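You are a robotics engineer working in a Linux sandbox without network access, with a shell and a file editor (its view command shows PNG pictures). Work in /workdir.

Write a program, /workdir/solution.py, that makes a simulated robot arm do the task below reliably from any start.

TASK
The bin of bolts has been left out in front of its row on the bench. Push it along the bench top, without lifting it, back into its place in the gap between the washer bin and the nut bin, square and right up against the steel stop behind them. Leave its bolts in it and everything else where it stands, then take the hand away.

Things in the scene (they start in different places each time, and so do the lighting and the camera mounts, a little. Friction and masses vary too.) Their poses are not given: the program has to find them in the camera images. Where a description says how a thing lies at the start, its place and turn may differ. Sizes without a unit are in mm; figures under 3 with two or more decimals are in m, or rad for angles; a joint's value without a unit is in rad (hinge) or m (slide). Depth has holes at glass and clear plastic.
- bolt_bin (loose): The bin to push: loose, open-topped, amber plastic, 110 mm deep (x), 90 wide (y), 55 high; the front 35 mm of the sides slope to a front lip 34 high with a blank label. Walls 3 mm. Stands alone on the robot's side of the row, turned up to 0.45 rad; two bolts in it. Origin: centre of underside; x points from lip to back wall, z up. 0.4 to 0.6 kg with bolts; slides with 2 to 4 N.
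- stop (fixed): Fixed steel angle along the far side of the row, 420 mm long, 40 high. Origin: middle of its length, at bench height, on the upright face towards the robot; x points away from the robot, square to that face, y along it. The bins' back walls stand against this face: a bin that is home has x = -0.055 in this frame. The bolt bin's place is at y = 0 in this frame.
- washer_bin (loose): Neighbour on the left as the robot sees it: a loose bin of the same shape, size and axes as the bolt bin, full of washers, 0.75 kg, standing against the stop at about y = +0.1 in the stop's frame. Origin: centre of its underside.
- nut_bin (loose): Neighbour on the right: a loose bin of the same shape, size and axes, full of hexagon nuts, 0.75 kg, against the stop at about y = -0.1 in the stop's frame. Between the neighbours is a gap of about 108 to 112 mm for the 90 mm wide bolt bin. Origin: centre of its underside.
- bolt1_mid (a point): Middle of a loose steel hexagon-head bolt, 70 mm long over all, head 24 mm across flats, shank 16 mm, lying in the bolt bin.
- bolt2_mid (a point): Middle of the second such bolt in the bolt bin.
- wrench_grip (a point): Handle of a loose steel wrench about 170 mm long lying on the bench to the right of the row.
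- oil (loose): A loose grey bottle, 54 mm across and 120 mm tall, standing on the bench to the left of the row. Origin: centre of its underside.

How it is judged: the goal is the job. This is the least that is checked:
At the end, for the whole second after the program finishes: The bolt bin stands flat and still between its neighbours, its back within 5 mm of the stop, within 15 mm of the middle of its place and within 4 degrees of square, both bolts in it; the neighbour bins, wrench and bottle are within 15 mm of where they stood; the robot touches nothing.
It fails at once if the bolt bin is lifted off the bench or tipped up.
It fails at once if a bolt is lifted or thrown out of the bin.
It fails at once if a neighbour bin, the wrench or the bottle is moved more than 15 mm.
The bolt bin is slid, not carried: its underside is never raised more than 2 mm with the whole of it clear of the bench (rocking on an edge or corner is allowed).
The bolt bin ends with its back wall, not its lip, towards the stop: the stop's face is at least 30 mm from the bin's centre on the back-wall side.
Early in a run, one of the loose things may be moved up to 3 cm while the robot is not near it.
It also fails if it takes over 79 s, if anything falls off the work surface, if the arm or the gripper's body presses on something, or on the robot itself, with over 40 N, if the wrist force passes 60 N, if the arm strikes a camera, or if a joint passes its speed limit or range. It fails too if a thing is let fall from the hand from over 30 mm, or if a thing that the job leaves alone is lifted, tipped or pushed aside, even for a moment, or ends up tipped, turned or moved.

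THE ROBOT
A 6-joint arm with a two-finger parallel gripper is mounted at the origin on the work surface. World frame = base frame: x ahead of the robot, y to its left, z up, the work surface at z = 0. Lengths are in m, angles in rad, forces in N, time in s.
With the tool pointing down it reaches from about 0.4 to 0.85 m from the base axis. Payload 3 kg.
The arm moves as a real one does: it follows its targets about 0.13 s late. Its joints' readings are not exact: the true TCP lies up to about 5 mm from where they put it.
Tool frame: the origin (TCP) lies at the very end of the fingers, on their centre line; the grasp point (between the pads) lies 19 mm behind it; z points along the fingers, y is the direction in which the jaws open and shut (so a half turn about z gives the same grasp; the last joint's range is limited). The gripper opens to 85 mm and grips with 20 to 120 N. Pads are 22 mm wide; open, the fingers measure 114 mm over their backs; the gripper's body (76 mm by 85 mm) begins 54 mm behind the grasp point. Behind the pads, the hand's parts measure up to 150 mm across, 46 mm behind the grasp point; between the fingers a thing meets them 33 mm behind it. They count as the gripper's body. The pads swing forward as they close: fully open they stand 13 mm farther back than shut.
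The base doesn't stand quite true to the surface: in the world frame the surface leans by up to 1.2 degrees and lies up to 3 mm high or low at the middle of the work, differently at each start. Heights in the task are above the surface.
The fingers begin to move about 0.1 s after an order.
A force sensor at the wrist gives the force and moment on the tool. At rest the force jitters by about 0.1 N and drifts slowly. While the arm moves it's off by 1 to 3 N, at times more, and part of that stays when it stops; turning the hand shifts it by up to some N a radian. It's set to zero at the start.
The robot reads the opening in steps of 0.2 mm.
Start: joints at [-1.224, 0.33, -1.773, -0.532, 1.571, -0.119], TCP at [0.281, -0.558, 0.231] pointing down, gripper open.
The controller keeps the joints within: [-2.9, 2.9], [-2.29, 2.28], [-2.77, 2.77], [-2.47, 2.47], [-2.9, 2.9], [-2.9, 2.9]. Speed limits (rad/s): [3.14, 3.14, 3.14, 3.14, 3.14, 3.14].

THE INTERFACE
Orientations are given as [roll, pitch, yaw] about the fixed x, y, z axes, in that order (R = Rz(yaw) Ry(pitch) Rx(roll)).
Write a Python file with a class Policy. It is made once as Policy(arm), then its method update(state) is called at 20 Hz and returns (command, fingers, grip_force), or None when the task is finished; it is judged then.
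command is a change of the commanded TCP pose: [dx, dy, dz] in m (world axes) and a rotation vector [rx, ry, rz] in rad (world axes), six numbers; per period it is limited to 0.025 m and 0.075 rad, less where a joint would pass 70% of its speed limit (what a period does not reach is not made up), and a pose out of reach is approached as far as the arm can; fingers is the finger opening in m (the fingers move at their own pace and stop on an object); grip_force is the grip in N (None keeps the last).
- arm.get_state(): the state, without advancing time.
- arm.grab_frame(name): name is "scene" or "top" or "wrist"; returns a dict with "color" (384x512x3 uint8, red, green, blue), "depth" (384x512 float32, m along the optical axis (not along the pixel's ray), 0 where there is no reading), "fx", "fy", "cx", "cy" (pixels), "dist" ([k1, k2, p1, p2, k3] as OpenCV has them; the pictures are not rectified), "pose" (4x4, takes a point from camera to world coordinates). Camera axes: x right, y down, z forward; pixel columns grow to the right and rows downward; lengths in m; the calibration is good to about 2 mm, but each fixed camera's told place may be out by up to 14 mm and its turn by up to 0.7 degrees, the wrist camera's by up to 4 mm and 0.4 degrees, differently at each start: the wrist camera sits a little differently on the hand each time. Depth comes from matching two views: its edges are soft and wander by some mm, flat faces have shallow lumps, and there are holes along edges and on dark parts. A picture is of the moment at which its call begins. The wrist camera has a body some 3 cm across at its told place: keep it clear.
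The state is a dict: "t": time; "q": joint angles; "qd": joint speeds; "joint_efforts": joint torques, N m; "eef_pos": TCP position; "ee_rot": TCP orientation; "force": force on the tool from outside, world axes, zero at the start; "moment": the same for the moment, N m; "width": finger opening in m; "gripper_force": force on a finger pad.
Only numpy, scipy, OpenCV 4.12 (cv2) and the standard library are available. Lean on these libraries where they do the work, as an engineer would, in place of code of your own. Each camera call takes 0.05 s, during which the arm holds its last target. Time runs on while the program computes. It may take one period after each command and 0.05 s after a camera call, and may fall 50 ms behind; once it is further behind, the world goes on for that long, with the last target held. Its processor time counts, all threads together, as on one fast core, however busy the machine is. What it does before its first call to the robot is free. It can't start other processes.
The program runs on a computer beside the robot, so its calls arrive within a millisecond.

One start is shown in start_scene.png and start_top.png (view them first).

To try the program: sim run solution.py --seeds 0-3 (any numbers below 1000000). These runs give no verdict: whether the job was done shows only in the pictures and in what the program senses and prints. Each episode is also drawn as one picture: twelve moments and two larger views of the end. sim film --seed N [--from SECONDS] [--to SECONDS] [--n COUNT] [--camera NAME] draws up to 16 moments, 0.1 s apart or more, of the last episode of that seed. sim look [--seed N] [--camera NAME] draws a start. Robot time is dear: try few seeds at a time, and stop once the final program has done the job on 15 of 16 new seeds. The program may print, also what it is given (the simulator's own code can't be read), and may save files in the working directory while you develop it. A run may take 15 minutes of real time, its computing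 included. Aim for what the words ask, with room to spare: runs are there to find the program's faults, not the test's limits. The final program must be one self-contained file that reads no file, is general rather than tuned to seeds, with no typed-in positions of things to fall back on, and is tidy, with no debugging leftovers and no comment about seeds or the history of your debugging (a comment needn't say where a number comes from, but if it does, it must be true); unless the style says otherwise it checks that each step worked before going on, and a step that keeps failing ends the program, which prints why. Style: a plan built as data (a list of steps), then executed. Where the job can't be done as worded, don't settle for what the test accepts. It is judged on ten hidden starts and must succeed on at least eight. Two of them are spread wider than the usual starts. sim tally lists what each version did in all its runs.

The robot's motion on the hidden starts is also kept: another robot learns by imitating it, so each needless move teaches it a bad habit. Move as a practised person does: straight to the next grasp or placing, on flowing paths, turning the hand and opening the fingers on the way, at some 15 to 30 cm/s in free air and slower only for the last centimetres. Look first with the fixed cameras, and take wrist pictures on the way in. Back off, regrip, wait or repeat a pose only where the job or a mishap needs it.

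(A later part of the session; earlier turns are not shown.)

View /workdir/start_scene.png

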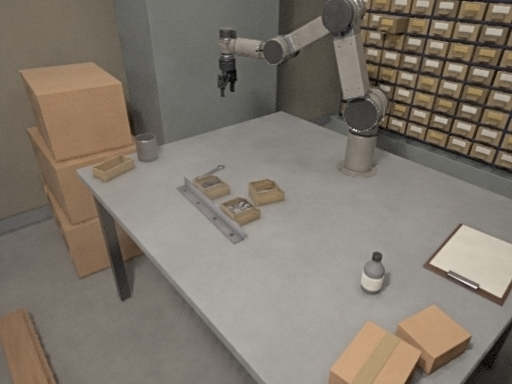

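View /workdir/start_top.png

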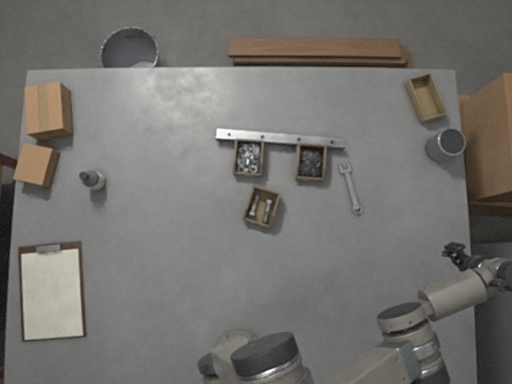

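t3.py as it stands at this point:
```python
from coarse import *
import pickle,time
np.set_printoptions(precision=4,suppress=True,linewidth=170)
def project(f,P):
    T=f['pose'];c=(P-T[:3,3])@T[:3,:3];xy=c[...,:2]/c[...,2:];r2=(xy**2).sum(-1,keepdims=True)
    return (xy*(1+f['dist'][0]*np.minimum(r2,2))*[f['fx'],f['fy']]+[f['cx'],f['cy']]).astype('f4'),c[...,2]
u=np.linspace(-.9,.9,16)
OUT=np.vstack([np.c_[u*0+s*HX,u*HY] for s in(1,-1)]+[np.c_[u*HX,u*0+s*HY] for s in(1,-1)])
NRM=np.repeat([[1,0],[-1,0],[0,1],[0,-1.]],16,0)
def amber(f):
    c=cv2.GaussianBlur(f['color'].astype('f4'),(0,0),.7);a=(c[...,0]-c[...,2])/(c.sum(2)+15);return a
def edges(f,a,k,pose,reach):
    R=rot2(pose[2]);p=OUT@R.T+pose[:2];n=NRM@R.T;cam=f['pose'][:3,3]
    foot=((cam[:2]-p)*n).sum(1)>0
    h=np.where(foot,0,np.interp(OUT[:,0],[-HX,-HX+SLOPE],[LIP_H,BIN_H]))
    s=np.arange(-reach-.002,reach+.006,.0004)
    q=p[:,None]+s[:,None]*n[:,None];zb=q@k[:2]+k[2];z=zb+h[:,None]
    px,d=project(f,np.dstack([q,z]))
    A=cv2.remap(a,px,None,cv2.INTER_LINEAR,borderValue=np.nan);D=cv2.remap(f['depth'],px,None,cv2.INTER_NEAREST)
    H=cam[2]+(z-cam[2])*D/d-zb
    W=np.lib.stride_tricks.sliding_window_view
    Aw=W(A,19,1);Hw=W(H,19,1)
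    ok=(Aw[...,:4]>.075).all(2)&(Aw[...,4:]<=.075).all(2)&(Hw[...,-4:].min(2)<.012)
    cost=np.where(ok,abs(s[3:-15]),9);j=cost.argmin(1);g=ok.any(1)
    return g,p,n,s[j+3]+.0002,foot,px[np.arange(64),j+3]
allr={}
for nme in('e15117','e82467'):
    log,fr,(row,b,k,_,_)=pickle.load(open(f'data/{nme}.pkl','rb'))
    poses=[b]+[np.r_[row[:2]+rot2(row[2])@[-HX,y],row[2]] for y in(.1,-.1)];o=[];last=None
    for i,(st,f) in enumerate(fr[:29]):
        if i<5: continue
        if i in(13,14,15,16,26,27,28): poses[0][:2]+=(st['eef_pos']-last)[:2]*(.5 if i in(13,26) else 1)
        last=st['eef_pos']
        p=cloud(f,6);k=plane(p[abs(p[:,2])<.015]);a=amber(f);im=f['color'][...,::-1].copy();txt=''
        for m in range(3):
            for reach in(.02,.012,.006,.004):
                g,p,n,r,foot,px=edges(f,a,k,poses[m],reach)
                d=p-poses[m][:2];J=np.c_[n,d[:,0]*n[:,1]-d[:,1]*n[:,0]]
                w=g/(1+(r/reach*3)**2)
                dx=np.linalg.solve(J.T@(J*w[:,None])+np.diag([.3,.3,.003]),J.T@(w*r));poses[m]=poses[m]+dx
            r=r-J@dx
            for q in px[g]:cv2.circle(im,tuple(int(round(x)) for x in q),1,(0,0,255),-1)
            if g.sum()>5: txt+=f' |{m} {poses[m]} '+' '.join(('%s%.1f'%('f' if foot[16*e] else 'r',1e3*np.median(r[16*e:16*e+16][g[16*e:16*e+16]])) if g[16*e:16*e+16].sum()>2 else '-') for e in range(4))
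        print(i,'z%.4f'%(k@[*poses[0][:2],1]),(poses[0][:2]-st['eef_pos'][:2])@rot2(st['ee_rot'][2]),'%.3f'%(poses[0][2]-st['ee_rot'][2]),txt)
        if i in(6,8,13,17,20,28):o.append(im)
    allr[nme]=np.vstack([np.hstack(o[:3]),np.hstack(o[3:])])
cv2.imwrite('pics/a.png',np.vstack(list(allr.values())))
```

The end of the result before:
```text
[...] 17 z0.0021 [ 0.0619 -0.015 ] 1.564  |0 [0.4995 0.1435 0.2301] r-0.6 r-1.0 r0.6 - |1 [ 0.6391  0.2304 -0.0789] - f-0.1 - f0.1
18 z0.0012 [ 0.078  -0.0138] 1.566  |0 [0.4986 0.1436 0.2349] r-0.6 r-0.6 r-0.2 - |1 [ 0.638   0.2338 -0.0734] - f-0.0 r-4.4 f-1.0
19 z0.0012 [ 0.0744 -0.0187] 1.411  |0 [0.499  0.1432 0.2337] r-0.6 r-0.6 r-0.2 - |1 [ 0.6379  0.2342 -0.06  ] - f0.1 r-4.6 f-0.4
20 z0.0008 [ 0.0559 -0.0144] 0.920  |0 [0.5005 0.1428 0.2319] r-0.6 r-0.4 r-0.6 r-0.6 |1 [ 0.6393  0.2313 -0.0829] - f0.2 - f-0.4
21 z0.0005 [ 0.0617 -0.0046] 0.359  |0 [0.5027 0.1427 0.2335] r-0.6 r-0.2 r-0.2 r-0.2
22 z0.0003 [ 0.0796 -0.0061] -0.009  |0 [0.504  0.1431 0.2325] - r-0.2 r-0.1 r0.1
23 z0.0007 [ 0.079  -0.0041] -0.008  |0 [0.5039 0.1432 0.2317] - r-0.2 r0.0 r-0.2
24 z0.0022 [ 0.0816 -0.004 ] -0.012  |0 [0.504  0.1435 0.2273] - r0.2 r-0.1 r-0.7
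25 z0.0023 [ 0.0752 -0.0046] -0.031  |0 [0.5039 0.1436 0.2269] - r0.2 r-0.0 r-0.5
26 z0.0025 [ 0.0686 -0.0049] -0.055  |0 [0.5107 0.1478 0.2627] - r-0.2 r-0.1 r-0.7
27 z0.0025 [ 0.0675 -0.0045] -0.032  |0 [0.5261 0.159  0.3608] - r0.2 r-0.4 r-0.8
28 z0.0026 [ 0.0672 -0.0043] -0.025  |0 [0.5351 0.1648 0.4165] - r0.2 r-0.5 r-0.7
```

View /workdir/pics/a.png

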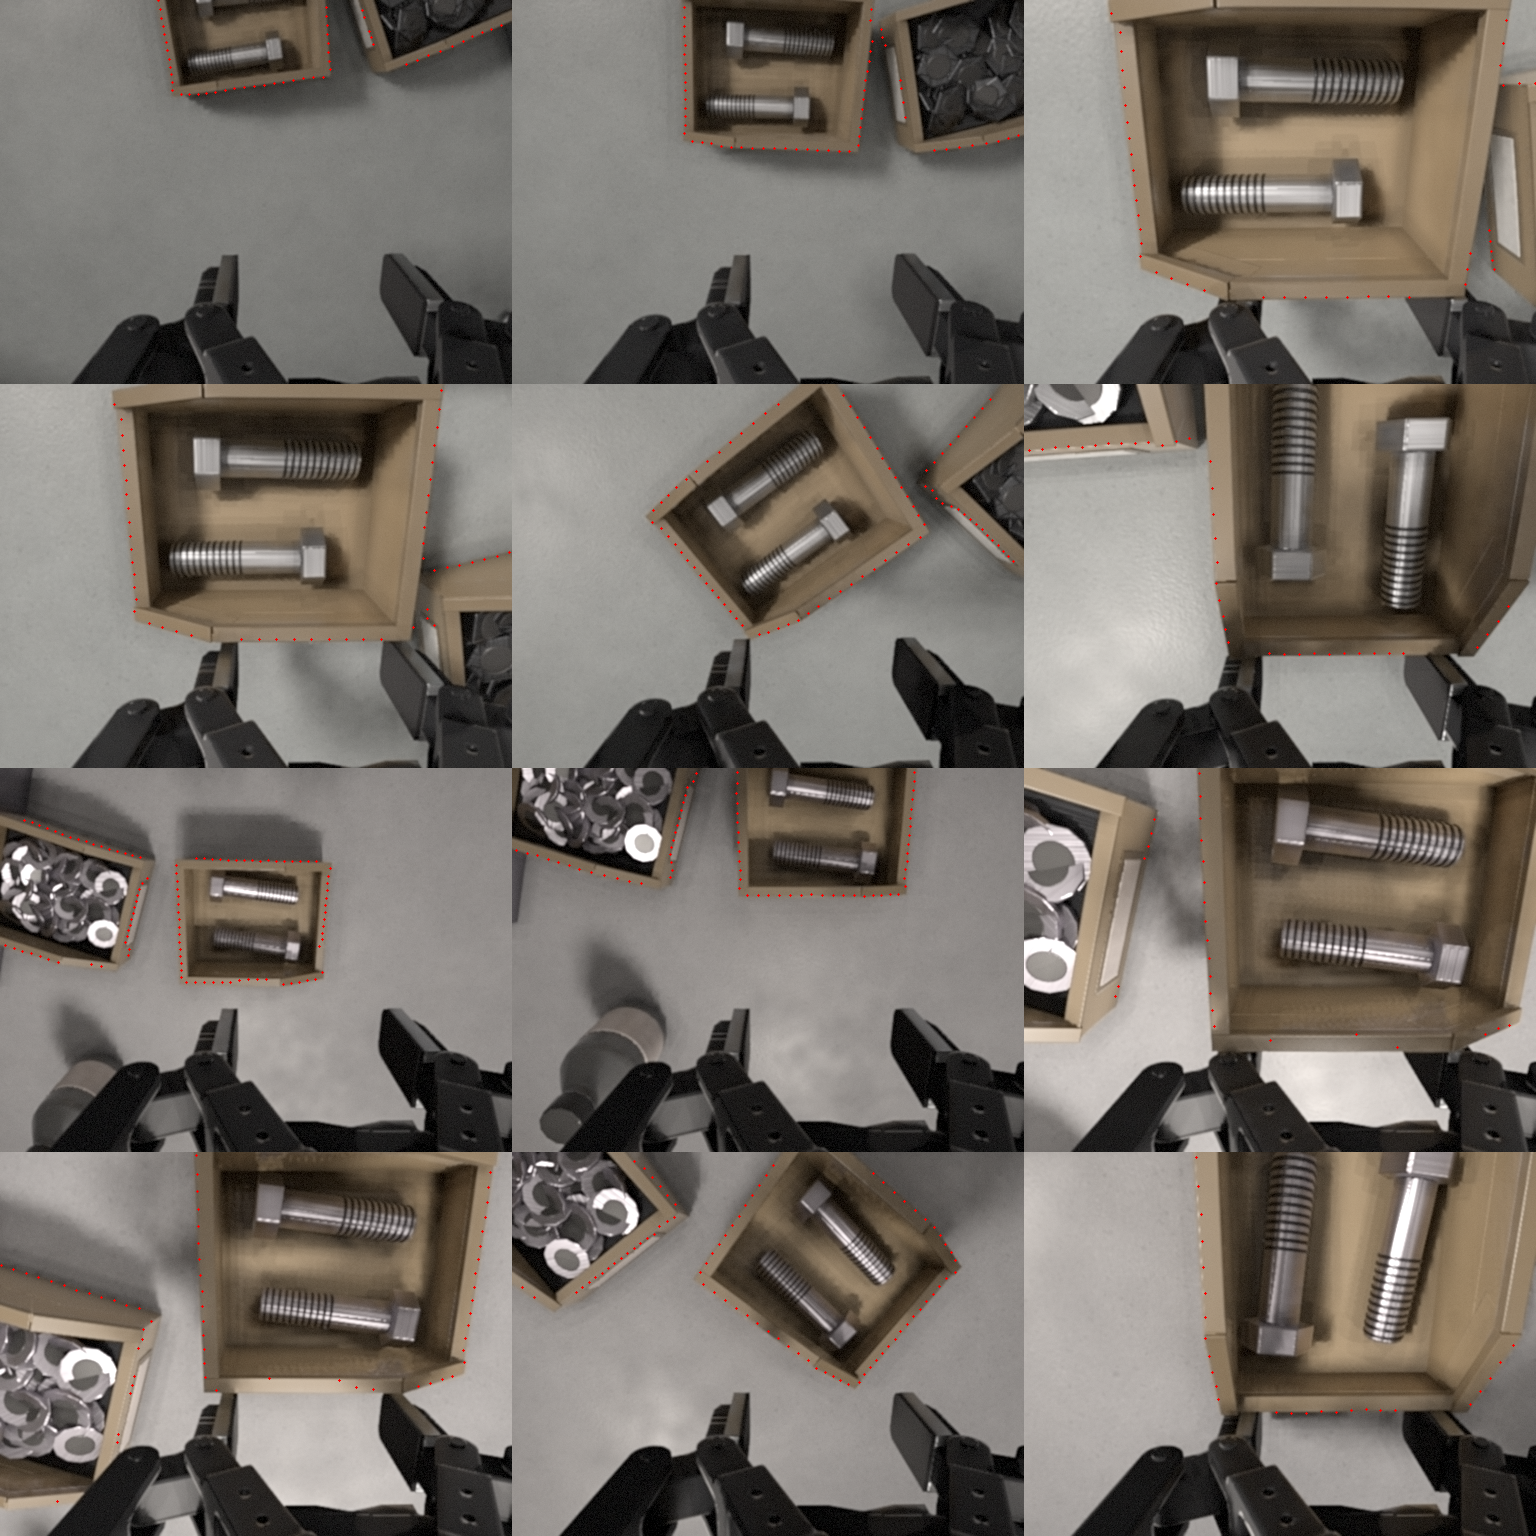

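```bash
cd /workdir; cat > solution.py <<'E'
"""Push the bolt bin along the bench into its gap in the row, up against the stop.

The bin is never gripped. The hand points down with its fingers spread and pushes a wall with
the edges of both pads, which also sets the bin's heading. A stroke on a side wall brings the
bin in front of the gap, where that is needed; a stroke on the lip takes it home.

The top camera gives the layout; the wrist camera follows the bins' outlines on the way.
Planar poses are [x, y, yaw]; hand poses are [x, y, yaw, z].
"""
from collections import deque, namedtuple

import cv2
import numpy as np
from numpy.lib.stride_tricks import sliding_window_view
from scipy.ndimage import map_coordinates, maximum_filter1d
from scipy.optimize import least_squares
from scipy.spatial.transform import Rotation

cv2.setNumThreads(0)

# The things.
HALF = np.array([0.055, 0.045])         # half depth and half width of a bin
BIN_HEIGHT, LIP_HEIGHT, SLOPE_LENGTH = 0.055, 0.034, 0.035
LABEL_HALF_WIDTH = 0.031
ROW_PITCH = 0.1
STOP_HALF_LENGTH = 0.21

# The hand.
PERIOD = 0.05
MAX_SHIFT, MAX_TURN = 0.024, 0.073      # per period
OPENING, GRIP_FORCE = 0.060, 20.0
PAD_HALF_WIDTH = 0.011
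HAND_HALF = np.array([0.030, 0.070])    # footprint of the linkage above the fingers
UPRIGHT_REACH, HAND_LENGTH = 0.385, 0.3  # nearer the base than this, the hand has to lean

# The motion.
FREE_SPEED, SWING_SPEED, PUSH_SPEED, TOUCH_SPEED, SEAT_SPEED = 0.30, 0.24, 0.08, 0.035, 0.007
ACCELERATION, BRAKING, PUSH_BRAKING = 1.0, 0.22, 0.12
METRIC = np.array([1.0, 1.0, 0.17, 1.0])  # weighs turning against travel
MAX_YAW_RATE = 1.15
HOVER_HEIGHT = 0.14
STANDOFF, TOUCH_GAP = 0.020, 0.009
PICTURE_INTERVAL = 0.25
SEAT_FORCE, BUMP_FORCE = 4.5, 14.0

# The pushing model, on the cautious side.
PAD_FRICTION = 0.45
FRICTION_RADIUS = 0.068
KNOTS, SAMPLES = 5, 20
GOOD_CLEARANCE, LEAST_CLEARANCE = 0.007, 0.0035

HOME_TOLERANCE = np.array([0.004, 0.010, 0.05])
MAX_TRIES = 4
TIME_LIMIT = 74.0

# A wall to push on: direction of the push in the bin's frame, distance of the wall from the
# bin's centre, and height of the TCP above the bench.
Face = namedtuple("Face", "name heading depth height")
LIP = Face("lip", 0.0, HALF[0], 0.012)
LEFT = Face("left side", -np.pi / 2, HALF[1], 0.020)
RIGHT = Face("right side", np.pi / 2, HALF[1], 0.020)

Step = namedtuple("Step", "action face", defaults=[None])


class StepFailed(Exception):
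    """A step did not reach its aim; the message says why."""


# ---------------------------------------------------------------------------------- geometry

def rot(angle):
    c, s = np.cos(angle), np.sin(angle)
    return np.array([[c, -s], [s, c]])


def compose(frame, pose):
    return np.r_[frame[:2] + rot(frame[2]) @ pose[:2], frame[2] + pose[2]]


def relative(frame, pose):
    return np.r_[(pose[:2] - frame[:2]) @ rot(frame[2]), pose[2] - frame[2]]


def rim_height(x):
    return np.interp(x, [-HALF[0], SLOPE_LENGTH - HALF[0]], [LIP_HEIGHT, BIN_HEIGHT])


def plane_z(plane, points):
    return points[..., :2] @ plane[:2] + plane[2]


def fit_bench(points):
    """Plane z = a x + b y + c through those of the points that lie on the bench."""
    points = points[np.abs(points[:, 2]) < 0.045]
    if len(points) < 50:
        raise StepFailed("the bench is not in view")
    design = np.c_[points[:, :2], np.ones(len(points))]
    plane = np.array([0.0, 0.0, np.percentile(points[:, 2], 25)])
    for tolerance in (0.012, 0.006, 0.004, 0.003):
        near = np.abs(points[:, 2] - design @ plane) < tolerance
        plane = np.linalg.lstsq(design[near], points[near, 2], rcond=None)[0]
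    return plane


def point_cloud(frame, stride):
    """World points and colours of the pixels that have a depth."""
    v, u = (stride * i for i in np.nonzero(frame["depth"][::stride, ::stride]))
    matrix = np.array([[frame["fx"], 0, frame["cx"]], [0, frame["fy"], frame["cy"]], [0, 0, 1]])
    rays = cv2.undistortPoints(np.c_[u, v].astype(np.float32)[:, None], matrix,
                               np.asarray(frame["dist"], float))[:, 0]
    points = np.c_[rays, np.ones(len(rays))] * frame["depth"][v, u, None]
    pose = np.asarray(frame["pose"])
    return points @ pose[:3, :3].T + pose[:3, 3], frame["color"][v, u]


def project(frame, points):
    """Pixels and depths of world points."""
    pose = np.asarray(frame["pose"])
    local = (points - pose[:3, 3]) @ pose[:3, :3]
    depth = np.maximum(local[..., 2], 1e-3)
    x, y = (np.clip(local[..., i] / depth, -1.2, 1.2) for i in (0, 1))
    k1, k2, p1, p2, k3 = frame["dist"]
    r2 = x * x + y * y
    gain = 1 + r2 * (k1 + r2 * (k2 + r2 * k3)) + 2 * (p1 * y + p2 * x)
    pixels = np.stack([(x * gain + p2 * r2) * frame["fx"] + frame["cx"],
                       (y * gain + p1 * r2) * frame["fy"] + frame["cy"]], -1)
    return pixels.astype(np.float32), depth


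# -------------------------------------------------------------------------------- top camera

def row_shape(x, y):
    """Heights that the top camera sees of the stop and the two full bins."""
    bins = (np.abs(x + HALF[0]) < HALF[0]) & (np.abs(np.abs(y) - ROW_PITCH) < HALF[1])
    stop = (np.abs(x - 0.002) < 0.005) & (np.abs(y) < STOP_HALF_LENGTH)
    return np.maximum(0.04 * bins, 0.03 * stop)


def bolt_bin_shape(x, y):
    """Heights that the top camera sees of the nearly empty bolt bin."""
    outside = np.maximum(np.abs(x) - HALF[0], np.abs(y) - HALF[1])
    return np.select([outside > 0.002, outside < -0.007], [0.0, 0.012], 0.8 * rim_height(x))


class HeightMap:
    """Heights above the bench over the arm's working area."""

    CELL = 0.004
    CORNER = np.array([0.25, -0.52])
    SIZE = (175, 260)

    def __init__(self, frame):
        points, _ = point_cloud(frame, 1)
        cells = np.round((points[:, :2] - self.CORNER) / self.CELL).astype(int)
        keep = ((cells >= 0) & (cells < self.SIZE)).all(1) & (np.abs(points[:, 2]) < 0.16)
        points, index = points[keep], np.ravel_multi_index(cells[keep].T, self.SIZE)
        self.bench = fit_bench(points[::7])
        heights = points[:, 2] - plane_z(self.bench, points)
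        self.tall_points = points[heights > BIN_HEIGHT + 0.025, :2]
        total, count = (
            cv2.GaussianBlur(np.bincount(index, w, np.prod(self.SIZE)).reshape(self.SIZE),
                             (0, 0), 0.6)
            for w in (np.clip(heights, 0, BIN_HEIGHT), np.ones(len(heights))))
        self.heights = (total / (count + 1e-3)).astype(np.float32)
        self.centres = np.stack(np.indices(self.SIZE), -1) * self.CELL + self.CORNER

    def find(self, name, shape, extent, yaws, allowed=True):
        """The pose at which a shape fits the map best."""
        nx, ny = (round(e / self.CELL) for e in extent)
        grid = np.stack(np.mgrid[-nx:nx + 1, -ny:ny + 1], -1) * self.CELL
        padded = cv2.copyMakeBorder(self.heights, nx, nx, ny, ny, cv2.BORDER_CONSTANT)

        def template(yaw):
            local = grid @ rot(yaw)
            heights = shape(local[..., 0], local[..., 1]).astype(np.float32)
            return cv2.GaussianBlur(heights, (0, 0), 0.8)

        def best_place(yaw):
            model = template(yaw)
            misfit = cv2.matchTemplate(padded, model, cv2.TM_SQDIFF) / np.sum(model ** 2)
            misfit = np.where(allowed, misfit, np.inf)
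            return misfit.min(), np.r_[self.centres.reshape(-1, 2)[misfit.argmin()], yaw]

        def residuals(pose, model):
            cells = (grid.reshape(-1, 2) @ rot(pose[2]).T + pose[:2] - self.CORNER) / self.CELL
            return map_coordinates(self.heights, cells.T, float, order=1) - model

        misfit, pose = min(map(best_place, yaws), key=lambda found: found[0])
        if misfit > 0.55:
            raise StepFailed(f"the top camera does not show the {name}")
        return least_squares(residuals, pose, x_scale=[1, 1, 10], max_nfev=8,
                             args=[template(0.0).ravel()]).x


def survey(frame):
    """The scene as the top camera shows it."""
    view = HeightMap(frame)
    stop = view.find("row", row_shape, (0.14, 0.22), np.linspace(-0.48, 0.48, 13))
    x, y = np.moveaxis((view.centres - stop[:2]) @ rot(stop[2]), -1, 0)
    view.heights[cv2.dilate(row_shape(x, y), np.ones((3, 3))) > 0] = 0
    bolt_bin = view.find("bolt bin", bolt_bin_shape, (0.076, 0.076),
                         stop[2] + np.linspace(-0.8, 0.8, 17), (x < -0.04) & (np.abs(y) < 0.25))
    return Scene(bolt_bin, stop, view.bench, view.tall_points)


# ------------------------------------------------------------------------------ wrist camera

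def outline_samples(count=24):
    """Points round a bin's footprint, and their outward normals."""
    normals = np.repeat([[1.0, 0], [-1, 0], [0, 1], [0, -1]], count, axis=0)
    along = np.tile(np.linspace(-0.93, 0.93, count), 4)[:, None]
    return (normals + along * normals[:, ::-1]) * HALF, normals


def amberness(colour):
    return (colour[..., 0] - colour[..., 2]) / (colour @ np.ones(3, np.float32) + 15)


class WristView:
    """One wrist picture, in which a bin is found by its amber outline on the grey bench."""

    POINTS, NORMALS = outline_samples()
    ON_END_WALL = NORMALS[:, 0] != 0
    UNDER_LABEL = (NORMALS[:, 0] < 0) & (np.abs(POINTS[:, 1]) < LABEL_HALF_WIDTH)
    # How far each outline point moves outwards for a small move of the bin in its own frame.
    JACOBIAN = np.c_[NORMALS, POINTS[:, 0] * NORMALS[:, 1] - POINTS[:, 1] * NORMALS[:, 0]]
    SPACING = 0.0005
    AMBER = 0.05

    def __init__(self, frame):
        self.frame = frame
        self.camera = np.asarray(frame["pose"])[:3, 3]
        self.colour = cv2.GaussianBlur(frame["color"], (0, 0), 0.7)
        points, colours = point_cloud(frame, 6)
        tint = amberness(colours.astype(np.float32))
        low = points[:, 2] < 0.03
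        grey = low & (tint < np.percentile(tint[low], 10) + self.AMBER)
        self.bench = fit_bench(points[grey])
        self.threshold = np.median(tint[grey]) + self.AMBER

    def crossings(self, pose, reach):
        """Where amber gives way to bare bench, along lines across the expected outline."""
        points = self.POINTS @ rot(pose[2]).T + pose[:2]
        normals = self.NORMALS @ rot(pose[2]).T
        # A wall seen from outside ends at its foot, one seen from inside at its rim.
        foot = np.sum((self.camera[:2] - points) * normals, axis=1) > 0
        offsets = np.arange(-reach - 0.002, reach + 0.006, self.SPACING)
        lines = points[:, None] + offsets[:, None] * normals[:, None]
        bench = plane_z(self.bench, lines)
        z = bench + np.where(foot, 0, rim_height(self.POINTS[:, 0]))[:, None]
        pixels, expected = project(self.frame, np.dstack([lines, z]))
        colour = cv2.remap(self.colour, pixels, None, cv2.INTER_LINEAR).astype(np.float32)
        depth = cv2.remap(self.frame["depth"], pixels, None, cv2.INTER_NEAREST)
        height = self.camera[2] + (z - self.camera[2]) * depth / expected - bench
        amber = sliding_window_view(amberness(colour) > self.threshold, 16, axis=1)
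        bare = sliding_window_view(height < 0.012, 16, axis=1)
        found = amber[..., :4].all(2) & ~amber[..., 4:].any(2) & bare[..., -3:].any(2)
        found[foot & self.UNDER_LABEL] = False
        return found, offsets[3:-12] + self.SPACING / 2

    def search(self, pose):
        """The pose within a few centimetres that most of the crossings vote for."""
        found, offsets = self.crossings(pose, 0.065)
        found = maximum_filter1d(found, 9, axis=1)
        shifts, turns = np.linspace(-0.05, 0.05, 51), np.linspace(-0.28, 0.28, 15)
        expected = (shifts[:, None] * self.NORMALS.sum(1)
                    + turns[:, None, None] * self.JACOBIAN[:, 2])
        index = np.round((expected - offsets[0]) / self.SPACING).astype(int)
        votes = found[np.arange(len(found)), np.clip(index, 0, len(offsets) - 1)]
        for_x, for_y = votes[..., self.ON_END_WALL].sum(2), votes[..., ~self.ON_END_WALL].sum(2)
        k = np.argmax(for_x.max(1) + for_y.max(1) - 8 * np.abs(turns))
        return compose(pose, [shifts[for_x[k].argmax()], shifts[for_y[k].argmax()], turns[k]])

    def fit(self, pose):
        """Refined pose, its covariance, and the counts of points on end and side walls."""
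        for reach in (0.009, 0.005, 0.003):
            found, offsets = self.crossings(pose, reach)
            error = offsets[np.where(found, np.abs(offsets), np.inf).argmin(1)]
            weighted = self.JACOBIAN.T * found.any(1) / (1 + (3 * error / reach) ** 2)
            normal = weighted @ self.JACOBIAN
            move = np.linalg.solve(normal + np.diag([0.2, 0.2, 0.004]), weighted @ error)
            pose = compose(pose, move)
        agree = found.any(1) & (np.abs(error - self.JACOBIAN @ move) < 0.0015)
        local = (0.0025 ** 2 * np.linalg.inv(normal + np.diag([1e-4, 1e-4, 1e-7]))
                 + np.diag([0.0006, 0.0006, 0.012]) ** 2)
        to_world = np.eye(3)
        to_world[:2, :2] = rot(pose[2])
        counts = agree[self.ON_END_WALL].sum(), agree[~self.ON_END_WALL].sum()
        return pose, to_world @ local @ to_world.T, counts


class Scene:
    """Kalman filter over the three bins' poses and the wrist camera's offset on the hand."""

    BOLT, WASHER, NUT, MOUNT = slice(0, 3), slice(3, 6), slice(6, 9), slice(9, 11)

    def __init__(self, bolt_bin, stop, bench, tall_points):
        self.bench, self.tall_points = bench, tall_points
        washer, nut = (compose(stop, [-HALF[0], y, 0]) for y in (ROW_PITCH, -ROW_PITCH))
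        self.mean = np.r_[bolt_bin, washer, nut, 0, 0]
        own = np.r_[0.03, 0.03, 0.2, [0.0007, 0.0012, 0.01] * 2, 0.003, 0.003]
        shared = np.zeros((11, 3))      # the top camera's error moves the row as a whole
        for part in (self.WASHER, self.NUT):
            dx, dy = self.mean[part][:2] - stop[:2]
            shared[part] = np.array([[1, 0, -dy], [0, 1, dx], [0, 0, 1]]) * [0.015, 0.015, 0.012]
        self.cov = np.diag(own ** 2) + shared @ shared.T

    @property
    def bolt_bin(self):
        return self.mean[self.BOLT].copy()

    @property
    def neighbours(self):
        return self.mean[self.WASHER].copy(), self.mean[self.NUT].copy()

    @property
    def home(self):
        """The bolt bin's place: midway between its neighbours and in line with them."""
        washer, nut = self.neighbours
        dx, dy = washer[:2] - nut[:2]
        return np.r_[(washer[:2] + nut[:2]) / 2, np.arctan2(-dx, dy)]

    def known(self, *parts):
        """Whether these bins are placed to within a few millimetres."""
        return all(np.diag(self.cov)[part][:2].max() < 0.007 ** 2 for part in parts)

    def loosen(self, part, spread):
        self.cov[part, part] += np.diag(np.square(spread))

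    def bolt_bin_pushed_to(self, pose):
        self.mean[self.BOLT] = pose
        self.cov[self.BOLT, :] = self.cov[:, self.BOLT] = 0
        self.loosen(self.BOLT, [0.005, 0.005, 0.05])

    def fuse(self, jacobian, innovation, noise):
        gain = self.cov @ jacobian.T @ np.linalg.inv(jacobian @ self.cov @ jacobian.T + noise)
        self.mean += gain @ innovation
        self.cov -= gain @ jacobian @ self.cov
        self.cov = (self.cov + self.cov.T) / 2

    def fuse_touch(self, hand, face):
        """The pads are on this wall, which ties the camera's measurements to the fingers."""
        jacobian = np.zeros((1, 11))
        jacobian[0, :2] = rot(hand[2])[:, 0]
        self.fuse(jacobian, [-pad_gap(hand, self.bolt_bin, face)], 0.0015 ** 2)

    def fuse_view(self, view, hand):
        # The joint readings' error drifts as the arm moves, and shifts all the bins alike.
        drift = np.vstack([np.diag([0.0004, 0.0004, 0])] * 3 + [np.zeros((2, 3))])
        self.cov += drift @ drift.T
        self.loosen(self.MOUNT, [0.0002, 0.0002])
        for part in (self.BOLT, self.WASHER, self.NUT):
            jacobian = np.zeros((3, 11))
            jacobian[:, part] = np.eye(3)
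            jacobian[:2, self.MOUNT] = rot(hand[2])
            expected = jacobian @ self.mean
            tracked = self.known(part)
            pose, noise, counts = view.fit(expected if tracked else view.search(expected))
            if sum(counts) >= 6 if tracked else min(counts) >= 3 and sum(counts) >= 14:
                self.fuse(jacobian, pose - expected, noise)
        # Only a view from well above takes in enough of the bench to give its lean.
        level = (plane_z(self.bench, hand) + plane_z(view.bench, hand)) / 2
        lean = self.bench[:2]
        if hand[3] - level > BIN_HEIGHT:
            lean = (lean + view.bench[:2]) / 2
        self.bench = np.r_[lean, level - lean @ hand[:2]]


# ----------------------------------------------------------------------------- push planning

def pad_gap(hand, bin_pose, face):
    """Distance from the pads' leading edges to the wall."""
    return relative(hand, bin_pose)[0] - face.depth - PAD_HALF_WIDTH


def separation(poses, other):
    """Gap between a bin at each of the poses and another bin (negative: they overlap)."""
    turn = poses[..., 2] - other[2]
    c, s = np.abs(np.cos(turn)), np.abs(np.sin(turn))
    dx, dy = poses[..., 0] - other[0], poses[..., 1] - other[1]
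    gaps = []
    for yaw in (other[2], poses[..., 2]):
        gaps.append(np.abs(dx * np.cos(yaw) + dy * np.sin(yaw)) - HALF[0] * (1 + c) - HALF[1] * s)
        gaps.append(np.abs(dy * np.cos(yaw) - dx * np.sin(yaw)) - HALF[1] * (1 + c) - HALF[0] * s)
    return np.max(gaps, axis=0)


class Strokes:
    """A series of pushes that takes the bin home, each keeping it flat on both pads.

    A stroke is its length and, at a few knots along it, the share of the pads' friction that
    it uses and the share of the load between the two pads. With both within -1 to 1 the bin
    neither slips along the pads nor pivots on one, so it moves as if fixed to the hand.
    """

    LENGTH_UNIT = 0.05
    KNOT_PLACES = np.linspace(0, 1, KNOTS)
    BLEND = np.maximum(0, 1 - (KNOTS - 1) * np.abs(
        KNOT_PLACES[:, None] - (np.arange(SAMPLES) + 0.5) / SAMPLES))

    def __init__(self, faces, scene):
        self.faces = list(faces)
        x, y, yaw = relative(scene.home, scene.bolt_bin)
        # On a side wall the hand stands off-centre, towards the end that has to catch up.
        self.shifts = [0.0] * len(faces)
        if faces[0] is not LIP:
            self.shifts[0] = np.clip(0.05 * yaw, -0.009, 0.009)
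        self.values = np.zeros((len(faces), 1 + 2 * KNOTS))
        aside = y + HALF[0] * np.sin(yaw) / 2
        for values, face in zip(self.values, faces):
            length = -x if face is LIP else max(-aside * np.sin(face.heading), 0.02)
            aside += length * np.sin(face.heading)
            values[0] = length / self.LENGTH_UNIT
        self.optimise(scene.bolt_bin, scene, 25)

    def twist(self, stroke, friction, load):
        """The bin's sideways travel and turn per metre pushed."""
        slide = PAD_FRICTION * friction
        lever = self.shifts[stroke] + load * OPENING / 2 + self.faces[stroke].depth * slide
        return slide, -lever / FRICTION_RADIUS ** 2

    def paths(self, start, batch):
        """The bin's poses along all the strokes, for each of a batch of stroke values."""
        poses = [np.tile(start, (len(batch), 1, 1))]
        for i, face in enumerate(self.faces):
            values, last = batch[:, i], poses[-1][:, -1:]
            ds = values[:, :1] * self.LENGTH_UNIT / SAMPLES
            slide, turn = self.twist(i, values[:, 1:1 + KNOTS] @ self.BLEND,
                                     values[:, 1 + KNOTS:] @ self.BLEND)
            heading = last[..., 2] + face.heading + (np.cumsum(turn, axis=1) - turn / 2) * ds
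            c, s = np.cos(heading), np.sin(heading)
            moves = np.stack([c - s * slide, s + c * slide, turn], -1) * ds[..., None]
            poses.append(last + np.cumsum(moves, axis=1))
        return np.concatenate(poses[1:], axis=1)

    def optimise(self, start, scene, evaluations):
        """Fit the strokes to end at home, clear of the neighbours, with little steering."""
        home, neighbours, shape = scene.home, scene.neighbours, self.values.shape
        effort = np.array([np.repeat([0, 1.6, 1.2] if face is LIP else [0.1, 0.8, 0.4],
                                     [1, KNOTS, KNOTS]) for face in self.faces]).ravel()

        def outcome(batch):
            poses = self.paths(start, batch.reshape(-1, *shape))
            gaps = np.hstack([separation(poses, other) for other in neighbours])
            return gaps, poses[:, -1] - home

        def costs(batch):
            gaps, miss = outcome(batch)
            return np.hstack([600 * np.maximum(0.0095 - gaps, 0), miss * [700, 700, 150],
                              batch * effort])

        def jacobian(values):
            batch = costs(np.vstack([values, values + 1e-5 * np.eye(len(values))]))
            return (batch[1:] - batch[0]).T / 1e-5

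        low, high = -np.ones(shape), np.ones(shape)
        low[:, 0], high[:, 0] = 0, 0.4 / self.LENGTH_UNIT
        result = least_squares(lambda values: costs(values[None])[0],
                               np.clip(self.values, low + 1e-3, high - 1e-3).ravel(), jacobian,
                               (low.ravel(), high.ravel()), ftol=1e-3, max_nfev=evaluations)
        self.values, self.cost = result.x.reshape(shape), result.cost
        gaps, miss = outcome(result.x[None])
        self.clearance = gaps.min()
        self.arrives = np.hypot(*miss[0, :2]) < 0.007 and abs(miss[0, 2]) < 0.03

    def works(self, clearance):
        return self.arrives and self.clearance >= clearance

    @property
    def remaining(self):
        """What is left of the first stroke's length."""
        return self.values[0, 0] * self.LENGTH_UNIT

    def advance(self, distance):
        """Use up the start of the first stroke; returns the twist over that stretch."""
        share = min(distance / max(self.remaining, 1e-6), 1)
        places = np.r_[share / 2, share + (1 - share) * self.KNOT_PLACES]
        friction, load = (np.interp(places, self.KNOT_PLACES, knots)
                          for knots in self.values[0, 1:].reshape(2, KNOTS))
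        self.values[0] = np.r_[self.values[0, 0] * (1 - share), friction[1:], load[1:]]
        return self.twist(0, friction[0], load[0])

    def drop_first(self):
        self.faces, self.shifts, self.values = self.faces[1:], self.shifts[1:], self.values[1:]


def choose_strokes(scene):
    """The fewest strokes that keep well clear of the neighbours, or else the clearest."""
    standing = min(separation(scene.bolt_bin, other) for other in scene.neighbours)
    options = []
    for group in ([[LIP]], [[LEFT, LIP], [RIGHT, LIP]], [[LEFT, RIGHT, LIP], [RIGHT, LEFT, LIP]]):
        best = min((Strokes(faces, scene) for faces in group), key=lambda s: s.cost)
        if best.works(min(GOOD_CLEARANCE, 0.6 * standing)):
            return best
        options.append(best)
    best = min(options, key=lambda s: s.cost)
    if not best.works(min(standing, 0) - 0.001):
        raise StepFailed("no pushes bring the bin home without running into a neighbour")
    return best


def build_plan(strokes):
    """The list of steps that carries out the strokes."""
    first, *others = strokes.faces
    plan = [Step("sight_row")] if first is LIP else []
    plan += [Step("approach", first), Step("push", first)]
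    for face in others:
        plan += [Step("swing_round", face), Step("push", face)]
    return plan + [Step("seat"), Step("withdraw"), Step("confirm")]


# --------------------------------------------------------------------------------- execution

class Policy:
    """Runs the plan. Each step is a generator that yields one command a period."""

    def __init__(self, arm):
        self.arm = arm
        self.scene = self.strokes = self.state = None
        self.start = self.target = self.sent_position = self.sent_rotation = None
        self.velocity = np.zeros(4)
        self.forces = deque(maxlen=20)
        self.next_picture = 0.0
        self.dt = PERIOD
        self.commands = self.execute()

    def update(self, state):
        self.state = state
        self.forces.append(np.asarray(state["force"]))
        if state["t"] > TIME_LIMIT:
            print("Stopped: out of time.")
            return None
        return next(self.commands, None)

    def execute(self):
        self.start, self.target = self.hand, self.hand
        self.sent_position = np.array(self.state["eef_pos"])
        self.sent_rotation = Rotation.from_euler("xyz", self.state["ee_rot"])
        plan, failures = [Step("look"), Step("decide")], 0
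        while plan:
            step = plan.pop(0)
            action = getattr(self, step.action)
            try:
                plan += (yield from action(step.face) if step.face else action()) or []
            except StepFailed as reason:
                failures += 1
                print(f"Step '{step.action}' failed: {reason}.")
                if failures > MAX_TRIES:
                    return
                plan = [Step("withdraw")] if self.scene else []
                if failures == MAX_TRIES:
                    print(f"Giving up after {failures} failures; the bin is not confirmed home.")
                else:
                    plan += [Step("decide")] if self.all_seen() else [Step("look"), Step("decide")]

    # Sensing.

    @property
    def hand(self):
        x, y, z = self.state["eef_pos"]
        return np.array([x, y, self.state["ee_rot"][2], z])

    def all_seen(self):
        return self.scene is not None and self.scene.known(Scene.BOLT, Scene.WASHER, Scene.NUT)

    def watch(self):
        """Take a wrist picture if one is due and the bins are near; says whether it did."""
        if np.linalg.norm(self.hand[:2] - self.scene.bolt_bin[:2]) > 0.25:
            return False
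        wait = self.next_picture - self.state["t"]
        if wait < 1.5 * PERIOD:
            self.dt = 1.5 * PERIOD      # the commands either side of a picture make up its time
        if wait > PERIOD / 2:
            return False
        self.next_picture = self.state["t"] + PICTURE_INTERVAL
        self.scene.fuse_view(WristView(self.arm.grab_frame("wrist")), self.hand)
        return True

    def force_change(self):
        """The force now, less its level over the last second."""
        return self.forces[-1] - np.median(self.forces, axis=0)

    def guard(self):
        """Stop short if something holds the hand back."""
        change = self.force_change()
        if np.linalg.norm(change) > BUMP_FORCE and change @ self.velocity[[0, 1, 3]] < 0:
            self.halt()
            raise StepFailed(f"the hand met a force of {np.linalg.norm(change):.0f} N")

    # Moving.

    def halt(self):
        """Take back the travel that the arm has been told of but has not made yet."""
        self.target[:2] = self.hand[:2]
        self.target[3] = max(self.target[3], self.hand[3])
        self.velocity = np.zeros(4)

    def above(self, pose, height):
        return np.r_[pose[:3], plane_z(self.scene.bench, pose) + height]

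    def facing(self, heading, gap, shift, height):
        """Hand pose facing the bolt bin along a heading in its frame, the pads a gap away."""
        distance = HALF @ np.abs(rot(heading)[:, 0]) + PAD_HALF_WIDTH + gap
        return self.above(compose(self.scene.bolt_bin + [0, 0, heading], [-distance, shift, 0]),
                          height)

    def drive(self, velocity):
        """The command that moves the hand on at a velocity, reached smoothly."""
        change = velocity - self.velocity
        self.velocity += change / max(1, np.linalg.norm(change * METRIC) / (ACCELERATION * self.dt))
        self.target += self.velocity * self.dt
        self.dt = PERIOD
        x, y, yaw, z = self.target
        radius = np.hypot(x, y)
        lean = max(0, UPRIGHT_REACH - radius) / HAND_LENGTH
        rotation = (Rotation.from_rotvec(np.array([-y, x, 0]) * lean / radius)
                    * Rotation.from_euler("xyz", [np.pi, 0, yaw]))
        shift = np.array([x, y, z]) - self.sent_position
        turn = (rotation * self.sent_rotation.inv()).as_rotvec()
        command = np.r_[shift, turn] / max(1, np.linalg.norm(shift) / MAX_SHIFT,
                                           np.linalg.norm(turn) / MAX_TURN)
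        self.sent_position += command[:3]
        self.sent_rotation = Rotation.from_rotvec(command[3:]) * self.sent_rotation
        return command, OPENING, GRIP_FORCE

    def follow(self, route, speed, end_speed, rounding):
        """Chase a point that runs ahead through the waypoints that route() currently gives."""
        origin, index = self.target.copy(), 0
        while True:
            waypoints = [origin] + route()
            path = np.vstack([np.linspace(a, b, 100) for a, b in zip(waypoints, waypoints[1:])])
            distances = np.linalg.norm((path - self.target) * METRIC, axis=1)
            while index < len(path) - 1 and distances[index] < rounding:
                index += 1
            left = distances[index] + np.linalg.norm(np.diff(path[index:], axis=0) * METRIC,
                                                     axis=1).sum()
            if left < 0.001 + end_speed * PERIOD:
                return
            pace = min(speed, np.sqrt(end_speed ** 2 + 2 * BRAKING * left), left / self.dt)
            velocity = (path[index] - self.target) * pace / distances[index]
            self.guard()
            yield velocity / max(1, abs(velocity[2]) / MAX_YAW_RATE)

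    # The steps.

    def look(self):
        """Find the row and the bolt bin from above, with the arm out of the way."""
        for velocity in self.follow(lambda: [self.start], FREE_SPEED, 0, 0.04):
            yield self.drive(velocity)
        self.scene = survey(self.arm.grab_frame("top"))

    def decide(self):
        """Choose the strokes; returns the steps that carry them out."""
        yield from ()
        self.strokes = choose_strokes(self.scene)
        print("Pushing on the " + ", then the ".join(face.name for face in self.strokes.faces) + ".")
        return build_plan(self.strokes)

    def sight_row(self):
        """Come in close enough to the row for the wrist camera to catch its front."""
        lookout = self.above(compose(self.scene.home, [-0.13, -0.06, 0]), HOVER_HEIGHT + 0.03)
        for velocity in self.follow(lambda: [lookout], FREE_SPEED, 0.1, 0.04):
            if self.scene.known(Scene.WASHER, Scene.NUT):
                return
            self.watch()
            yield self.drive(velocity)

    def approach(self, face):
        """Fly in and down beside a wall, going low only once the wrist camera has the bins."""
        cleared = False

        def route():
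            stations = [(STANDOFF, HOVER_HEIGHT), (STANDOFF, BIN_HEIGHT + 0.03)]
            if cleared:
                stations += [(STANDOFF, face.height + 0.01), (TOUCH_GAP, face.height)]
            return [self.facing(face.heading, gap, self.strokes.shifts[0], height)
                    for gap, height in stations]

        for velocity in self.follow(route, FREE_SPEED, TOUCH_SPEED, 0.04):
            if not self.watch() and not cleared and self.all_seen():
                self.check_strokes()
                cleared = True
            yield self.drive(velocity)
        if not cleared:
            raise StepFailed("the wrist camera does not show the bins where they were")

    def check_strokes(self):
        """Refit the strokes to the latest poses, and see that they and the hand have room."""
        needed = min(LEAST_CLEARANCE, self.strokes.clearance - 0.002)
        self.strokes.optimise(self.scene.bolt_bin, self.scene, 20)
        if not self.strokes.works(needed):
            raise StepFailed("the planned pushes no longer suit where the bin stands")
        hand = self.facing(self.strokes.faces[0].heading, STANDOFF, self.strokes.shifts[0], 0)
        local = (self.scene.tall_points - hand[:2]) @ rot(hand[2])
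        if np.sum((np.abs(local) < HAND_HALF).all(1)) > 10:
            raise StepFailed("something tall stands where the hand has to go")

    def swing_round(self, face):
        """Circle the bin's front corner, low over the bench, to face the next wall."""
        heading = self.target[2] - self.scene.bolt_bin[2]
        shift = -relative(self.target, self.scene.bolt_bin)[1]
        height = self.target[3] - plane_z(self.scene.bench, self.target)
        stations = np.linspace([heading, TOUCH_GAP, shift, height],
                               [face.heading, TOUCH_GAP, self.strokes.shifts[0], face.height], 9)
        for velocity in self.follow(lambda: [self.facing(*station) for station in stations],
                                    SWING_SPEED, TOUCH_SPEED, 0.02):
            self.watch()
            yield self.drive(velocity)
        self.check_strokes()

    def push(self, face):
        """Carry out one stroke, steering afresh after each picture."""
        strokes, scene = self.strokes, self.scene
        reach = face.depth + PAD_HALF_WIDTH
        origin = scene.bolt_bin
        # The last millimetres of the way home are left to the seating step.
        margin, end_speed = (0.004, SEAT_SPEED) if face is LIP else (0.0, 0.015)

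        def carried(hand):
            return compose(hand, [reach, -strokes.shifts[0], -face.heading])

        while strokes.remaining > margin + 0.0005:
            pushed = -pad_gap(self.hand, origin, face)
            if pushed > 0:
                scene.bolt_bin_pushed_to(carried(self.hand))
            touching = pad_gap(self.target, origin, face) < 0
            if self.watch():
                if pushed > 0.008:
                    scene.fuse_touch(self.hand, face)
                _, aside, turned = relative(self.hand, scene.bolt_bin)
                if abs(aside) > 0.02 or abs(turned + face.heading) > 0.15:
                    raise StepFailed("the bin is slipping off the fingers")
                strokes.shifts[0] = -aside
                strokes.optimise(carried(self.target) if touching else scene.bolt_bin, scene, 6)
            left = max(strokes.remaining - margin, 0)
            speed = min(PUSH_SPEED, TOUCH_SPEED + 3 * max(pushed, 0),
                        np.interp(strokes.clearance, [0.001, GOOD_CLEARANCE], [0.012, PUSH_SPEED]),
                        np.sqrt(end_speed ** 2 + 2 * PUSH_BRAKING * left), end_speed + 5 * left)
            slide, turn = strokes.advance(speed * self.dt) if touching else (0, 0)
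            travel = rot(self.target[2]) @ [1 - turn * strokes.shifts[0], slide - turn * reach]
            self.guard()
            yield self.drive(self.along_bench(speed * travel, speed * turn, face.height))
        scene.bolt_bin_pushed_to(carried(self.target))
        self.next_picture = self.state["t"] + 0.35      # by then the arm has caught up
        strokes.drop_first()

    def along_bench(self, velocity, yaw_rate, height):
        """A planar velocity, with the climb that holds the hand's height above the bench."""
        error = self.above(self.target, height)[3] - self.target[3]
        return np.r_[velocity, yaw_rate, self.scene.bench[:2] @ velocity + 2 * error]

    def seat(self):
        """Creep on until the stop is felt."""
        forward = rot(self.target[2])[:, 0]
        sliding = np.median(self.forces, axis=0)
        origin = self.target.copy()
        while (sliding - self.forces[-1])[:2] @ forward < SEAT_FORCE:
            if relative(origin, self.target)[0] > 0.018:
                raise StepFailed("the stop was not felt where it should be")
            yield self.drive(self.along_bench(SEAT_SPEED * forward, 0, LIP.height))
        self.halt()
        self.scene.bolt_bin_pushed_to(compose(self.hand, relative(origin, self.scene.bolt_bin)))

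    def withdraw(self):
        """Back off the wall and rise clear of the bins."""
        height = self.target[3] - plane_z(self.scene.bench, self.target)
        if height > BIN_HEIGHT + 0.02:
            return
        route = [self.above(compose(self.target, [-back, 0, 0]), z)
                 for back, z in ((0.02, height), (0.025, HOVER_HEIGHT))]
        self.next_picture = self.state["t"] + 0.4
        for velocity in self.follow(lambda: route, SWING_SPEED, 0, 0.018):
            self.watch()
            yield self.drive(velocity)

    def confirm(self):
        """See that the bin stands in line with its neighbours."""
        yield self.drive(np.zeros(4))
        error = relative(self.scene.home, self.scene.bolt_bin)
        report = (f"{-1000 * error[0]:.1f} mm short, {1000 * error[1]:.1f} mm to the left, "
                  f"turned {np.degrees(error[2]):.1f} degrees")
        if np.any(np.abs(error) > HOME_TOLERANCE):
            raise StepFailed(f"the bin is {report}")
        print(f"The bin is home: {report}.")
E
cat > t4.py <<'E'
from solution import *
import pickle,glob,time
np.set_printoptions(precision=4,suppress=True,linewidth=170)
for f in sorted(glob.glob('data/g*')):
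    d=pickle.load(open(f,'rb'));t=time.process_time()
    sc=survey(d['top']);t1=time.process_time();s=choose_strokes(sc)
    print(sc.home,relative(sc.home,sc.bolt_bin),[f.name for f in s.faces],s.clearance,t1-t,time.process_time()-t1)
for nme in('e15117','e82467'):
    log,fr,(row,b,k,_,_)=pickle.load(open(f'data/{nme}.pkl','rb'))
    sc=Scene(b+[.02,.02,.1],row,k,None)
    for st,f in fr[3:13]:
        t=time.process_time();sc.fuse_view(WristView(f),np.r_[st['eef_pos'][:2],st['ee_rot'][2],st['eef_pos'][2]])
        print(sc.mean,sc.known(sc.BOLT),sc.known(sc.WASHER,sc.NUT),sc.bench,round(time.process_time()-t,3))
for x in(-.18,-.195,-.21):
  print('x',x)
  for th in(0,.1,.2,.3,.45,.6):
    o=''
    for y in(-.12,-.08,-.05,-.03,-.02,-.01,0,.01,.02,.03,.05,.08,.12):
        sc=Scene(np.array([x,y,th]),np.zeros(3),k,None)
        try: s=choose_strokes(sc);o+='%9s'%(''.join(f.name[0].upper() for f in s.faces[:-1])+'%.1f'%(s.clearance*1e3))
        except StepFailed: o+='     none'
    print('%.2f'%th,o)
E
OMP_NUM_THREADS=1 python3 t4.py
```

```text
[ 0.6831  0.0623 -0.1579] [-0.1377 -0.0731 -0.2495] ['right side', 'lip'] 0.00949744677340076 0.10949735499999996 0.031048764000000006
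[ 0.6535 -0.0121  0.1312] [-0.1512  0.0421 -0.012 ] ['left side', 'lip'] 0.009848295281313545 0.10743872300000001 0.04346338400000005
[ 0.655  -0.0249 -0.1264] [-0.1485  0.028   0.1327] ['left side', 'lip'] 0.009491579727510854 0.09753127399999995 0.03635656799999998
[0.6437 0.0042 0.0264] [-0.1478  0.0127  0.4295] ['left side', 'lip'] 0.009320443866173886 0.09888720699999998 0.047653576000000086
[ 0.556   0.032  -0.3     0.6966  0.1591 -0.15    0.6667 -0.0387 -0.15    0.      0.    ] False False [-0.0048  0.0165  0.0073] 0.027
[ 0.556   0.032  -0.3     0.6966  0.1591 -0.15    0.6667 -0.0387 -0.15    0.      0.    ] False False [-0.007   0.0171  0.0083] 0.019
[ 0.5188  0.0102 -0.4205  0.6965  0.1591 -0.15    0.6667 -0.0387 -0.15   -0.0004  0.0001] True False [-0.0091  0.016   0.0088] 0.019
[ 0.5208  0.0082 -0.4369  0.6821  0.1568 -0.1508  0.652  -0.041  -0.1509 -0.0014  0.0021] True True [-0.0104  0.0142  0.0092] 0.015
[ 0.5203  0.0087 -0.4375  0.6816  0.1572 -0.1518  0.6513 -0.0405 -0.1525 -0.0013  0.0014] True True [-0.0112  0.0125  0.0095] 0.008
[ 0.5204  0.009  -0.4383  0.6816  0.1575 -0.1516  0.6514 -0.0402 -0.1522 -0.0014  0.0012] True True [-0.0115  0.0119  0.0097] 0.008
[ 0.5206  0.0093 -0.4388  0.6818  0.1578 -0.1515  0.6516 -0.04   -0.1521 -0.0014  0.001 ] True True [-0.0116  0.0115  0.01  ] 0.007
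[ 0.5208  0.0096 -0.4387  0.6819  0.1579 -0.1515  0.6517 -0.0398 -0.152  -0.0014  0.0008] True True [-0.0116  0.0115  0.0103] 0.007
[ 0.5209  0.0097 -0.4388  0.682   0.158  -0.1515  0.6517 -0.0397 -0.152  -0.0014  0.0008] True True [-0.0116  0.0115  0.0104] 0.008
[ 0.5209  0.0097 -0.4386  0.682   0.158  -0.1515  0.6518 -0.0397 -0.152  -0.0014  0.0008] True True [-0.0116  0.0115  0.0105] 0.007
[ 0.516   0.236   0.34    0.6431  0.2351 -0.06    0.6311  0.0355 -0.06    0.      0.    ] False False [-0.0049  0.0189 -0.0043] 0.02
[ 0.516   0.236   0.34    0.6349  0.2324 -0.0628  0.6223  0.0328 -0.0645 -0.     -0.0004] False True [-0.0068  0.0185 -0.0019] 0.019
[ 0.4835  0.2125  0.2437  0.6342  0.2302 -0.0667  0.6207  0.032  -0.0682  0.0007 -0.0003] True True [-0.0076  0.0169 -0.0006] 0.012
[ 0.4827  0.2119  0.2366  0.6334  0.2306 -0.0637  0.6203  0.0322 -0.0668  0.001  -0.0003] True True [-0.0076  0.0154  0.0005] 0.008
[ 0.4818  0.2119  0.2365  0.6326  0.2304 -0.0641  0.6196  0.0322 -0.0666  0.0015 -0.0001] True True [-0.0076  0.0144  0.0013] 0.008
[ 0.4816  0.212   0.2363  0.6322  0.2304 -0.065   0.6193  0.0322 -0.0666  0.0017 -0.0001] True True [-0.0075  0.014   0.0017] 0.008
[ 0.4816  0.212   0.2358  0.6322  0.2304 -0.0647  0.6193  0.0323 -0.0665  0.0016 -0.0001] True True [-0.0074  0.0136  0.0021] 0.007
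[ 0.4818  0.2122  0.2347  0.6323  0.2305 -0.0645  0.6195  0.0324 -0.0664  0.0016 -0.0001] True True [-0.0074  0.0136  0.0024] 0.007
[ 0.4818  0.2123  0.2339  0.6324  0.2306 -0.0645  0.6195  0.0325 -0.0664  0.0016 -0.    ] True True [-0.0074  0.0136  0.0026] 0.007
[ 0.482   0.2125  0.2334  0.6325  0.2307 -0.0644  0.6197  0.0326 -0.0664  0.0016 -0.    ] True True [-0.0074  0.0136  0.0027] 0.007
x -0.18
0.00      R9.8     R9.9     R9.9    R10.0    R10.0    R10.0     10.0    L10.0    L10.0    L10.0     L9.9     L9.9     L9.8
0.10      R9.8     R9.5     R9.5     R9.5     R9.5      8.1      7.6     L9.5     L9.5     L9.5     L9.5     L9.9     L9.6
0.20      R9.5     R9.3     R8.9     R8.4      6.0      9.3     L9.3     L9.4     L9.4     L9.5     L9.5     L9.3     L8.7
0.30      R9.1     R8.6     R7.1      2.5      9.0      7.8     L9.2     L9.3     L9.4     L9.4     L9.5     L7.0     L5.8
0.45      R8.0     R6.6     R5.5      8.6     L8.7     L8.8     L8.9     L9.0     L9.2     L9.3     L9.4     L1.2     L1.3
0.60      R7.2     R5.8      1.7     R9.0     R8.8     L8.4     L8.4     L8.6     L8.8     L8.9     L7.3    RL8.6    RL9.1
x -0.195
0.00      R9.7     R9.8     R9.9     R9.9    R10.0      8.3     10.0      8.3    L10.0     L9.9     L9.9     L9.8     L9.7
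0.10      R9.8     R9.5     R9.5     R9.5     R9.5      9.4      8.9     L9.5     L9.5     L9.5     L9.6     L9.9     L9.6
0.20      R9.7     R9.5     R9.5     R9.5      9.1      9.3      7.5     L9.4     L9.5     L9.5     L9.5     L9.8     L9.6
0.30      R9.5     R9.5     R9.5      8.5      9.3      8.0     L9.3     L9.4     L9.4     L9.4     L9.5     L9.5    L10.0
0.45      R9.5     R9.5     R9.5      9.1      7.9     L9.1     L9.2     L9.2     L9.3     L9.4     L9.4     L9.5     L9.5
0.60      R9.5     R9.5      8.8     R9.2     L9.0     L8.9     L9.0     L9.0     L9.1     L9.2     L9.4     L9.3     L9.3
x -0.21
0.00      R9.7     R9.8     R9.9     R9.9      7.5      8.4     10.0      8.4      7.6     L9.9     L9.9     L9.8     L9.7
0.10      R9.7     R9.5     R9.5     R9.5      8.8      9.4      9.0      8.0     L9.5     L9.5     L9.6     L9.9     L9.6
0.20      R9.7     R9.5     R9.5      8.6      9.3      9.3      8.5     L9.5     L9.5     L9.5     L9.5     L9.8     L9.6
0.30      R9.5     R9.5     R9.5      9.1      9.3      8.1     L9.4     L9.4     L9.4     L9.5     L9.5     L9.5     L9.9
0.45      R9.5     R9.5      8.7      9.2      8.7     L9.2     L9.3     L9.3     L9.4     L9.4     L9.5     L9.5     L9.5
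0.60      R9.5     R9.5      9.0      7.4     L9.1     L9.1     L9.2     L9.2     L9.3     L9.3     L9.4     L9.5     L9.5
```

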